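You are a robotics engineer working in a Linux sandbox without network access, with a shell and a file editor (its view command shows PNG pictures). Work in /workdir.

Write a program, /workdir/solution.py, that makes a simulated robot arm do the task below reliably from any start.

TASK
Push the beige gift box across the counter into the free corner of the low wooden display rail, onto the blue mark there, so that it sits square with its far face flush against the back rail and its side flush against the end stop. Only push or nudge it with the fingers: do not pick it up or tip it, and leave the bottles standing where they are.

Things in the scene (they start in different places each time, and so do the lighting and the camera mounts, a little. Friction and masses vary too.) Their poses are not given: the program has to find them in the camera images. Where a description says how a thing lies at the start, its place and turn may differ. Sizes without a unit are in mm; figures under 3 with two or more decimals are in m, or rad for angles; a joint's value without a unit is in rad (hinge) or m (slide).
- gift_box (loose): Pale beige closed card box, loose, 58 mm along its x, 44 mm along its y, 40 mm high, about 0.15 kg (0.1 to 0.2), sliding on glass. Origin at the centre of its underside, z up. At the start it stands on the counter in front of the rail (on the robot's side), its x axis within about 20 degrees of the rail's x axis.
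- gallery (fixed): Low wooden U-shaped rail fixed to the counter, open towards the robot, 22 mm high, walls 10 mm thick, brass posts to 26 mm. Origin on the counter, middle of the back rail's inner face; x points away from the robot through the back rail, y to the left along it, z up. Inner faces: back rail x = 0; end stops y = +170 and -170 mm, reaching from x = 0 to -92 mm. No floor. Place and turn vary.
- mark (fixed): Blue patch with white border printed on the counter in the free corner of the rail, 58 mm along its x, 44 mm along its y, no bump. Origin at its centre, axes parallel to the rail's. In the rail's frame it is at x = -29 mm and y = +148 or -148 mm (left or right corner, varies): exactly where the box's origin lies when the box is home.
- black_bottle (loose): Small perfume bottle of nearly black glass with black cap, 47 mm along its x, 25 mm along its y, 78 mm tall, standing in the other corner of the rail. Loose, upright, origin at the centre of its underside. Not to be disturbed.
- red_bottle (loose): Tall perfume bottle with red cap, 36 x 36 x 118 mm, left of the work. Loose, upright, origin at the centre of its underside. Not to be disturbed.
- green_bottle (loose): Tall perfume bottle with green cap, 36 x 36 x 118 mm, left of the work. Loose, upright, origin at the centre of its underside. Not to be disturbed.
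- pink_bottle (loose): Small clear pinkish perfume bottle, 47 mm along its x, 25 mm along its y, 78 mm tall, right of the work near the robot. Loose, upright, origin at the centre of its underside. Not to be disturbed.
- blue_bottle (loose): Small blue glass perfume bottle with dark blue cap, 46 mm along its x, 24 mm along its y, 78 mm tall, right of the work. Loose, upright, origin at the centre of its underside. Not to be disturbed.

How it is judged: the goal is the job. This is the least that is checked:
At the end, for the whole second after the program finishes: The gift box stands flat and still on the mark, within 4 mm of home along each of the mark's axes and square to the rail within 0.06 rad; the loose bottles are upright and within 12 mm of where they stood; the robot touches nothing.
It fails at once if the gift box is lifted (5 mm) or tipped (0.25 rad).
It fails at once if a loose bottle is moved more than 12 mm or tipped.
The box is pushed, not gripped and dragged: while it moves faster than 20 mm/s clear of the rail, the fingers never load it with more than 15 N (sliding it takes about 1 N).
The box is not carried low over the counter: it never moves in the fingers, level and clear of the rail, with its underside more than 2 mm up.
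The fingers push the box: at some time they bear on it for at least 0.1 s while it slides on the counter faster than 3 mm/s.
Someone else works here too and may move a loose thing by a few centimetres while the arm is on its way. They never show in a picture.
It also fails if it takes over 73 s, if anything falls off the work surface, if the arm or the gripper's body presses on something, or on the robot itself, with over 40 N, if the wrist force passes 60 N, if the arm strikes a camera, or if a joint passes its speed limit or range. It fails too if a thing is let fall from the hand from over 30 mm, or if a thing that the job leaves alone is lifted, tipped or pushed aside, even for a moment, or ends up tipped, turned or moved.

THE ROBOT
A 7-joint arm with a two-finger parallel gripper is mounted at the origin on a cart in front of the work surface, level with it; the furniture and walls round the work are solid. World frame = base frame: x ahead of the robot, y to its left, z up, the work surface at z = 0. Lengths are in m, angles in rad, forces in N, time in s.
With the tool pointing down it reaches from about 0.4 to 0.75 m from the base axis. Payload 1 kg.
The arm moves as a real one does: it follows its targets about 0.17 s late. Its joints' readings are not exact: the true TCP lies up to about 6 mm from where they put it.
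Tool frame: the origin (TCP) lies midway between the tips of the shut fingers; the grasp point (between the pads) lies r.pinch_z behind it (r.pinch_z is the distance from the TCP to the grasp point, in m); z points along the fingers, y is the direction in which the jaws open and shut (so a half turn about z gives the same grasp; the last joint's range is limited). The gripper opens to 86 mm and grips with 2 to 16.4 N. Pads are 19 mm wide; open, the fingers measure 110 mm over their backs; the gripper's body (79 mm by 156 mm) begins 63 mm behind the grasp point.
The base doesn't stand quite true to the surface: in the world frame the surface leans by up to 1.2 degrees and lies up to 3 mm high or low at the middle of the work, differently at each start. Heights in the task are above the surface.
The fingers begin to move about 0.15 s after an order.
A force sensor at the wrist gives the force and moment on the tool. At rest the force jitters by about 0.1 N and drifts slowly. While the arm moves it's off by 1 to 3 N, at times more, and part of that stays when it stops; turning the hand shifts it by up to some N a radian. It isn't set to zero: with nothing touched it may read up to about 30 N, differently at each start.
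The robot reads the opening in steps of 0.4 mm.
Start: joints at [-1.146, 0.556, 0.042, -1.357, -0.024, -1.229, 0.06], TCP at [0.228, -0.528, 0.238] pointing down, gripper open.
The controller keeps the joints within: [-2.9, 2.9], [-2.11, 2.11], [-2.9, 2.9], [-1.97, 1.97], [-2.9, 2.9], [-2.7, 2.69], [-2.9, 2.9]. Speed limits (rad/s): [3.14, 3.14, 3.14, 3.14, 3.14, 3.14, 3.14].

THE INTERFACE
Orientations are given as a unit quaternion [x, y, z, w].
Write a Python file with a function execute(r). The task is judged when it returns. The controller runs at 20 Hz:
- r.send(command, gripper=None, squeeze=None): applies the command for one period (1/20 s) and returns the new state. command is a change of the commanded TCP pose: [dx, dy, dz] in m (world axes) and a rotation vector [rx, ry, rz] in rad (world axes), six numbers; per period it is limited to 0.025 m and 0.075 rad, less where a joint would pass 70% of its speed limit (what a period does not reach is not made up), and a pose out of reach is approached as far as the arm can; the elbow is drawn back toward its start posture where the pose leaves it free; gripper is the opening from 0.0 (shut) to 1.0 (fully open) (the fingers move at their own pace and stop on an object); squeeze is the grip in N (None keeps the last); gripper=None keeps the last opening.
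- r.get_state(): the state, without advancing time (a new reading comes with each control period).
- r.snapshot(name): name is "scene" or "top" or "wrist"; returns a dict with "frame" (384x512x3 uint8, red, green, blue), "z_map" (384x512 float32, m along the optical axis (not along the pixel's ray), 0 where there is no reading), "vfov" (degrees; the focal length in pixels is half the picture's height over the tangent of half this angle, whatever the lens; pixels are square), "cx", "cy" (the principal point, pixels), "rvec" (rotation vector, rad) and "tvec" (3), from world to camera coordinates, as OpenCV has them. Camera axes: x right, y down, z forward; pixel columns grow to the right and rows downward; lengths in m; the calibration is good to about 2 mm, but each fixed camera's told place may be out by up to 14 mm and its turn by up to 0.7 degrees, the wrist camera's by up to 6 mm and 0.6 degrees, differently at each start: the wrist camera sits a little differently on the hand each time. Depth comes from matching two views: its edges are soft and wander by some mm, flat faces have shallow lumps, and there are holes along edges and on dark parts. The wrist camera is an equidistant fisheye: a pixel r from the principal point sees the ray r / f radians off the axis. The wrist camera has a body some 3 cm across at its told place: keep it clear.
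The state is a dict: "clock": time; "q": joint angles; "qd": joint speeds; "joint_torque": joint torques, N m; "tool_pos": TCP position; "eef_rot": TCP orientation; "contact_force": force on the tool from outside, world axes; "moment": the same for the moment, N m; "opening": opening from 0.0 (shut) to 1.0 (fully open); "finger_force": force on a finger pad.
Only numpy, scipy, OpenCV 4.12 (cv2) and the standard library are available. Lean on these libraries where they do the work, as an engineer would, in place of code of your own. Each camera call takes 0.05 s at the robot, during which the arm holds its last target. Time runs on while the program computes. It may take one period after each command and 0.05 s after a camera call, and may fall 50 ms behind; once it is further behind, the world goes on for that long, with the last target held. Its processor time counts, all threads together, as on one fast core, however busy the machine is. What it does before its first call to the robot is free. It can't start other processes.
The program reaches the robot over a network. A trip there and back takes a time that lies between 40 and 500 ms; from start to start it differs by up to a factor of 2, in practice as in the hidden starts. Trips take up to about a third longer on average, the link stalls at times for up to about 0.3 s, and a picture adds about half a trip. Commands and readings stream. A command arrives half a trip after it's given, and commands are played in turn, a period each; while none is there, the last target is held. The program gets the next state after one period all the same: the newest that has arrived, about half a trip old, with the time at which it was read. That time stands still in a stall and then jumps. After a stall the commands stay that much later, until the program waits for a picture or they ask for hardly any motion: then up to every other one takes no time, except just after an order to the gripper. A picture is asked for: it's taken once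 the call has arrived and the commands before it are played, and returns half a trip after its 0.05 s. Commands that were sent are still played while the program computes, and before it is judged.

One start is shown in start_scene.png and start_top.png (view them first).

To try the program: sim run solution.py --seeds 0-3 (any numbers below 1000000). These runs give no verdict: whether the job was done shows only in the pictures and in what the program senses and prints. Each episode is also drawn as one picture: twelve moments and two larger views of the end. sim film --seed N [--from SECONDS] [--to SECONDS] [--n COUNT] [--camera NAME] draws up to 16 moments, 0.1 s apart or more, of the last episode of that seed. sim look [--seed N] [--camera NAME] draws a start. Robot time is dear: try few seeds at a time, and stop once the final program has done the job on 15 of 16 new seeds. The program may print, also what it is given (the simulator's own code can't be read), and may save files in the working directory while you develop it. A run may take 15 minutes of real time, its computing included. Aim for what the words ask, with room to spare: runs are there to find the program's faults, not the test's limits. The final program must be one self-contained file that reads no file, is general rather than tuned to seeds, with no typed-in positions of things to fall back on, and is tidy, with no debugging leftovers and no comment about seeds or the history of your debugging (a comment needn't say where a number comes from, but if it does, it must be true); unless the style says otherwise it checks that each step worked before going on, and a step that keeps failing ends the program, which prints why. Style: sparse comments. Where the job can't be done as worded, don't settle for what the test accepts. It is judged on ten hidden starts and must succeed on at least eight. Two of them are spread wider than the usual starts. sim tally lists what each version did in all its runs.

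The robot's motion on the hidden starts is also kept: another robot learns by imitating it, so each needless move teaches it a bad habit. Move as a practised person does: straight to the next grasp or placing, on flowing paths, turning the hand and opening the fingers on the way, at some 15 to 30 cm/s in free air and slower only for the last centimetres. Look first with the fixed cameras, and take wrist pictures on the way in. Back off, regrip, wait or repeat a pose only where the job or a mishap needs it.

View /workdir/start_scene.png

View /workdir/start_top.png

```bash
cd /workdir; ls -la; sim --help; sim run --help; sim look --help; sim film --help; nproc; python3 -V
```

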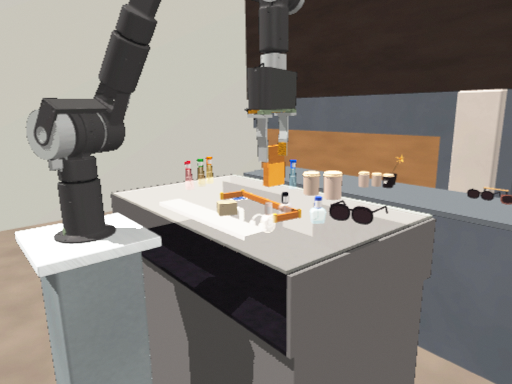

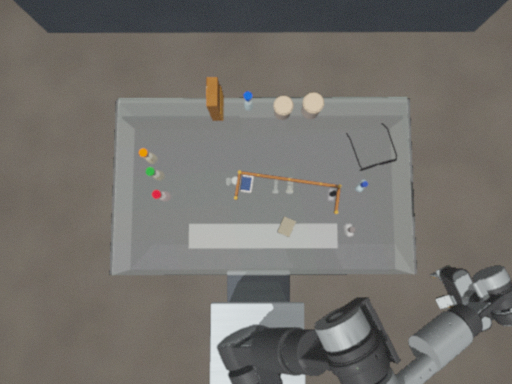

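```text
total 520
drwxr-xr-x  3 agent agent   4096 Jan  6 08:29 .
drwxr-xr-x 23 root  root    4096 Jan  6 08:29 ..
drwxr-xr-x  2 agent agent   4096 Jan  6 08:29 pics
-rw-r--r--  1 agent agent 225783 Jan  1  1970 start_scene.png
-rw-r--r--  1 agent agent 289933 Jan  1  1970 start_top.png
usage: sim [-h] {run,look,film,tally} ...

positional arguments:
  {run,look,film,tally}

options:
  -h, --help            show this help message and exit
usage: sim run [-h] [--seeds SEEDS] [--film] program

positional arguments:
  program

options:
  -h, --help     show this help message and exit
  --seeds SEEDS
  --film
usage: sim look [-h] [--seed SEED] [--camera CAMERA]

options:
  -h, --help       show this help message and exit
  --seed SEED
  --camera CAMERA
usage: sim film [-h] [--seed SEED] [--from START] [--to STOP] [--n N]
                [--camera CAMERA]

options:
  -h, --help       show this help message and exit
  --seed SEED
  --from START
  --to STOP
  --n N
  --camera CAMERA
4
Python 3.13.15
```

```bash
cd /workdir; mkdir -p data; cat > grab.py <<'E'
import numpy as np, pickle, os, time
def execute(r):
    s=r.get_state()
    print(s, r.pinch_z, [a for a in dir(r) if not a.startswith('_')])
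    d={'state':s}
    for n in ('top','scene','wrist'):
        d[n]=r.snapshot(n)
        print(n,{k:v for k,v in d[n].items() if k not in('frame','z_map')}, r.get_state()['clock'])
    d['top2']=r.snapshot('top')
    k=len(os.listdir('data'))
    pickle.dump(d,open(f'data/g{k}.pkl','wb'))
E
sim run grab.py --seeds 0-5; ls data pics; sim tally
```

```text
seed 0: ran (2.81 s)
  peaks (forces smoothed over 0.04 s; joint_speed as a share of its limit): {'wrist_N': 0.14, 'joint_speed': 0.0}
  printed:
    {'clock': 0.0, 'q': array([-1.14634576,  0.55586277,  0.04358121, -1.36550455, -0.02159148,
           -1.22933901,  0.06033156]), 'qd': array([-0.00710891, -0.0011822 , -0.00423402, -0.00019174, -0.00120494,
            0.00282535,  0.0003129 ]), 'joint_torque': array([-2.64027541e-01, -3.97741609e+01, -1.68038674e+00,  9.05841595e+00,
           -6.45067633e-01, -1.59556979e-02,  6.30570694e-02]), 'tool_pos': array([ 0.2277177 , -0.52403973,  0.23545207]), 'eef_rot': array([ 0.83584174, -0.548952  , -0.00305267, -0.00331295]), 'contact_force': array([  6.24950497,  12.06010296, -20.20376912]), 'moment': array([ 0.37268614, -0.02376813,  0.09965017]), 'finger_force': 0.0, 'opening': 0.9988543371522095} 0.0115 ['Unreachable', 'get_state', 'pinch_z', 'send', 'snapshot']
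    top {'vfov': 52.17104721407728, 'cx': 258.64784199469165, 'cy': 190.66898508245464, 'rvec': array([ 2.16467538, -2.17224891,  0.09157872]), 'tvec': array([1.06158896e-03, 5.57855798e-01, 1.30431649e+00])} 0.2583
    scene {'vfov': 53.70898184560409, 'cx': 248.91518409644414, 'cy': 193.25700788511298, 'rvec': array([ 1.67927583, -0.62069919,  0.44520973]), 'tvec': array([-0.43747619,  0.12425727,  1.05544713])} 0.6167
    wrist {'vfov': 61.28912063527932, 'cx': 251.37776522965098, 'cy': 194.74179689209754, 'rvec': array([-0.61915601,  2.98210689,  0.46774396]), 'tvec': array([-0.01254065,  0.50406912,  0.56035332])} 1.05
seed 1: ran (2.74 s)
  peaks (forces smoothed over 0.04 s; joint_speed as a share of its limit): {'wrist_N': 0.22, 'joint_speed': 0.0}
  printed:
    {'clock': 0.0, 'q': array([-1.1468813 ,  0.5558833 ,  0.04332226, -1.36549882, -0.02175756,
           -1.22926848,  0.06029089]), 'qd': array([-0.00427377, -0.00046403, -0.00010208,  0.00105204,  0.00028181,
            0.00071141,  0.00091737]), 'joint_torque': array([ 3.64782334e-01, -3.98351274e+01, -1.44751729e+00,  9.11469600e+00,
           -5.47405489e-01,  3.78079270e-03,  6.21835228e-02]), 'tool_pos': array([ 0.22727585, -0.52424033,  0.2354631 ]), 'eef_rot': array([ 0.83566096, -0.54922769, -0.00310244, -0.00317522]), 'contact_force': array([  1.8093634 , -11.46262945,  -5.20888105]), 'moment': array([ 0.02679365, -0.00502466,  0.00790469]), 'finger_force': 0.0, 'opening': 0.9988543371522095} 0.0115 ['Unreachable', 'get_state', 'pinch_z', 'send', 'snapshot']
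    top {'vfov': 52.17104721407728, 'cx': 258.64784199469165, 'cy': 190.66898508245464, 'rvec': array([ 2.17402771, -2.21558706,  0.06154343]), 'tvec': array([0.00165839, 0.51606125, 1.31295326])} 0.2417
    scene {'vfov': 53.70898184560409, 'cx': 248.91518409644414, 'cy': 193.25700788511298, 'rvec': array([ 1.7103687 , -0.60650266,  0.46211505]), 'tvec': array([-0.44708901,  0.1137557 ,  1.02677342])} 0.625
    wrist {'vfov': 61.28912063527932, 'cx': 251.37776522965098, 'cy': 194.74179689209754, 'rvec': array([-0.61822092,  2.98220354,  0.46760685]), 'tvec': array([-0.01266226,  0.50409086,  0.56035108])} 0.9833
seed 2: ran (2.57 s)
  peaks (forces smoothed over 0.04 s; joint_speed as a share of its limit): {'wrist_N': 0.13, 'joint_speed': 0.0}
  printed:
    {'clock': 0.0, 'q': array([-1.14617078,  0.5558806 ,  0.04362144, -1.36551029, -0.02156707,
           -1.22927519,  0.06030636]), 'qd': array([-4.78851384e-03,  7.26639788e-05, -2.59085090e-03, -1.28152194e-03,
           -1.86409973e-03, -5.62219547e-04,  3.69714438e-04]), 'joint_torque': array([-4.09718692e-01, -3.97403250e+01, -1.79712939e+00,  9.06187881e+00,
           -6.34873209e-01, -1.00441322e-02, -1.07638566e-02]), 'tool_pos': array([ 0.22784322, -0.52400568,  0.23543662]), 'eef_rot': array([ 0.83590386, -0.5488575 , -0.00302391, -0.00332195]), 'contact_force': array([ -0.46682524,  -4.39643792, -17.32911564]), 'moment': array([ 0.12114777, -0.25200844,  0.05967731]), 'finger_force': 0.0, 'opening': 0.9988543371522095} 0.0115 ['Unreachable', 'get_state', 'pinch_z', 'send', 'snapshot']
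    top {'vfov': 52.17104721407728, 'cx': 258.64784199469165, 'cy': 190.66898508245464, 'rvec': array([ 2.12672693, -2.19507921,  0.08497734]), 'tvec': array([0.0055803 , 0.54446758, 1.32702619])} 0.2667
    scene {'vfov': 53.70898184560409, 'cx': 248.91518409644414, 'cy': 193.25700788511298, 'rvec': array([ 1.69442456, -0.59014401,  0.47529498]), 'tvec': array([-0.43448524,  0.09726121,  1.05382149])} 0.5583
    wrist {'vfov': 61.28912063527932, 'cx': 251.37776522965098, 'cy': 194.74179689209754, 'rvec': array([-0.6193367 ,  2.98208678,  0.46777277]), 'tvec': array([-0.01251623,  0.50406293,  0.56035517])} 0.8917
seed 3: ran (2.73 s)
  peaks (forces smoothed over 0.04 s; joint_speed as a share of its limit): {'wrist_N': 0.13, 'joint_speed': 0.0}
  printed:
    {'clock': 0.0, 'q': array([-1.14598281,  0.55587436,  0.04376063, -1.36541941, -0.0214471 ,
           -1.22918434,  0.06031375]), 'qd': array([-0.00699781,  0.00049551, -0.0042544 , -0.00077428, -0.00261743,
           -0.00273017, -0.00014443]), 'joint_torque': array([ -0.66977511, -40.0971407 ,  -1.92683051,   8.90817775,
            -0.65249748,  -0.06415214,   0.07633925]), 'tool_pos': array([ 0.22807132, -0.52398764,  0.23545717]), 'eef_rot': array([ 0.83597444, -0.54875049, -0.00289543, -0.00335432]), 'contact_force': array([ 5.6819105 , -0.03446319,  0.50792849]), 'moment': array([-0.00621559, -0.07662761,  0.04103645]), 'finger_force': 0.0, 'opening': 0.9988543371522095} 0.0115 ['Unreachable', 'get_state', 'pinch_z', 'send', 'snapshot']
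    top {'vfov': 52.17104721407728, 'cx': 258.64784199469165, 'cy': 190.66898508245464, 'rvec': array([ 2.1555962 , -2.1824514 ,  0.10153038]), 'tvec': array([-0.01374852,  0.53423124,  1.31757519])} 0.25
    scene {'vfov': 53.70898184560409, 'cx': 248.91518409644414, 'cy': 193.25700788511298, 'rvec': array([ 1.71125013, -0.54079197,  0.50184322]), 'tvec': array([-0.4235951 ,  0.08058142,  1.04117306])} 0.6333
    wrist {'vfov': 61.28912063527932, 'cx': 251.37776522965098, 'cy': 194.74179689209754, 'rvec': array([-0.62004618,  2.98217593,  0.46751417]), 'tvec': array([-0.01240641,  0.50423492,  0.56029801])} 0.9833
seed 4: ran (2.78 s)
  peaks (forces smoothed over 0.04 s; joint_speed as a share of its limit): {'wrist_N': 0.21, 'joint_speed': 0.0}
  printed:
    {'clock': 0.0, 'q': array([-1.14681609,  0.55588337,  0.04337621, -1.36544104, -0.02173199,
           -1.2292452 ,  0.06026825]), 'qd': array([-3.77650275e-03, -1.35744334e-03, -2.64651115e-03, -1.39163515e-05,
           -7.47381445e-04, -1.21944071e-03,  1.91350021e-04]), 'joint_torque': array([ 3.13114398e-01, -4.00708472e+01, -1.58806654e+00,  9.01882150e+00,
           -6.25747915e-01,  6.39877968e-02, -2.73768372e-02]), 'tool_pos': array([ 0.2273574 , -0.52424357,  0.23547795]), 'eef_rot': array([ 0.83569508, -0.54917602, -0.00305396, -0.00317719]), 'contact_force': array([-14.12782115,  -1.17105479,  -4.27952819]), 'moment': array([-0.05550641,  0.37996764,  0.10834396]), 'finger_force': 0.0, 'opening': 0.9988543371522095} 0.0115 ['Unreachable', 'get_state', 'pinch_z', 'send', 'snapshot']
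    top {'vfov': 52.17104721407728, 'cx': 258.64784199469165, 'cy': 190.66898508245464, 'rvec': array([ 2.14111045, -2.2233219 ,  0.10393472]), 'tvec': array([1.02615749e-03, 5.53600678e-01, 1.29217106e+00])} 0.275
    scene {'vfov': 53.70898184560409, 'cx': 248.91518409644414, 'cy': 193.25700788511298, 'rvec': array([ 1.74135691, -0.6077162 ,  0.46476068]), 'tvec': array([-0.43662355,  0.10912715,  1.03621143])} 0.625
    wrist {'vfov': 61.28912063527932, 'cx': 251.37776522965098, 'cy': 194.74179689209754, 'rvec': array([-0.61863933,  2.98223726,  0.46752936]), 'tvec': array([-0.01259253,  0.50415463,  0.56032952])} 0.95
seed 5: ran (3.31 s)
  peaks (forces smoothed over 0.04 s; joint_speed as a share of its limit): {'wrist_N': 1.55, 'joint_speed': 0.01}
  printed:
    {'clock': 0.0, 'q': array([-1.14613638,  0.56680612,  0.04391605, -1.36643767, -0.02116758,
           -1.22943965,  0.06026296]), 'qd': array([-0.00397676,  0.00824719,  0.00111612, -0.00630752,  0.00149919,
           -0.00223413, -0.00045451]), 'joint_torque': array([ -0.33192576, -29.49638102,  -1.71499451,   8.90861577,
            -0.67164135,  -0.10143656,   0.09121281]), 'tool_pos': array([ 0.2276896 , -0.52299629,  0.22886575]), 'eef_rot': array([ 0.83592099, -0.54875034, -0.00797406, -0.00675053]), 'contact_force': array([  2.77994313, -14.19244129,  -2.76775365]), 'moment': array([-0.96204492, -0.11027685, -0.38962018]), 'finger_force': 0.0, 'opening': 0.9988543371522095} 0.0115 ['Unreachable', 'get_state', 'pinch_z', 'send', 'snapshot']
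    top {'vfov': 52.17104721407728, 'cx': 258.64784199469165, 'cy': 190.66898508245464, 'rvec': array([ 2.13321559, -2.18942373,  0.09732799]), 'tvec': array([-0.00310857,  0.54283239,  1.31292852])} 0.4583
    scene {'vfov': 53.70898184560409, 'cx': 248.91518409644414, 'cy': 193.25700788511298, 'rvec': array([ 1.67441888, -0.60709115,  0.4675565 ]), 'tvec': array([-0.43670758,  0.12229626,  1.01832467])} 0.95
    wrist {'vfov': 61.28912063527932, 'cx': 251.37776522965098, 'cy': 194.74179689209754, 'rvec': array([-0.61840574,  2.97785753,  0.48176785]), 'tvec': array([-0.01258689,  0.50157205,  0.5594662 ])} 1.4167
6 run
data:
g0.pkl
g1.pkl
g2.pkl
g3.pkl
g4.pkl
g5.pkl

pics:
version 1, grab.py: 6 runs, on seeds 0-5; peak wrist force 2 N, highest fall 0 mm
The program as it stands hasn't run.
```

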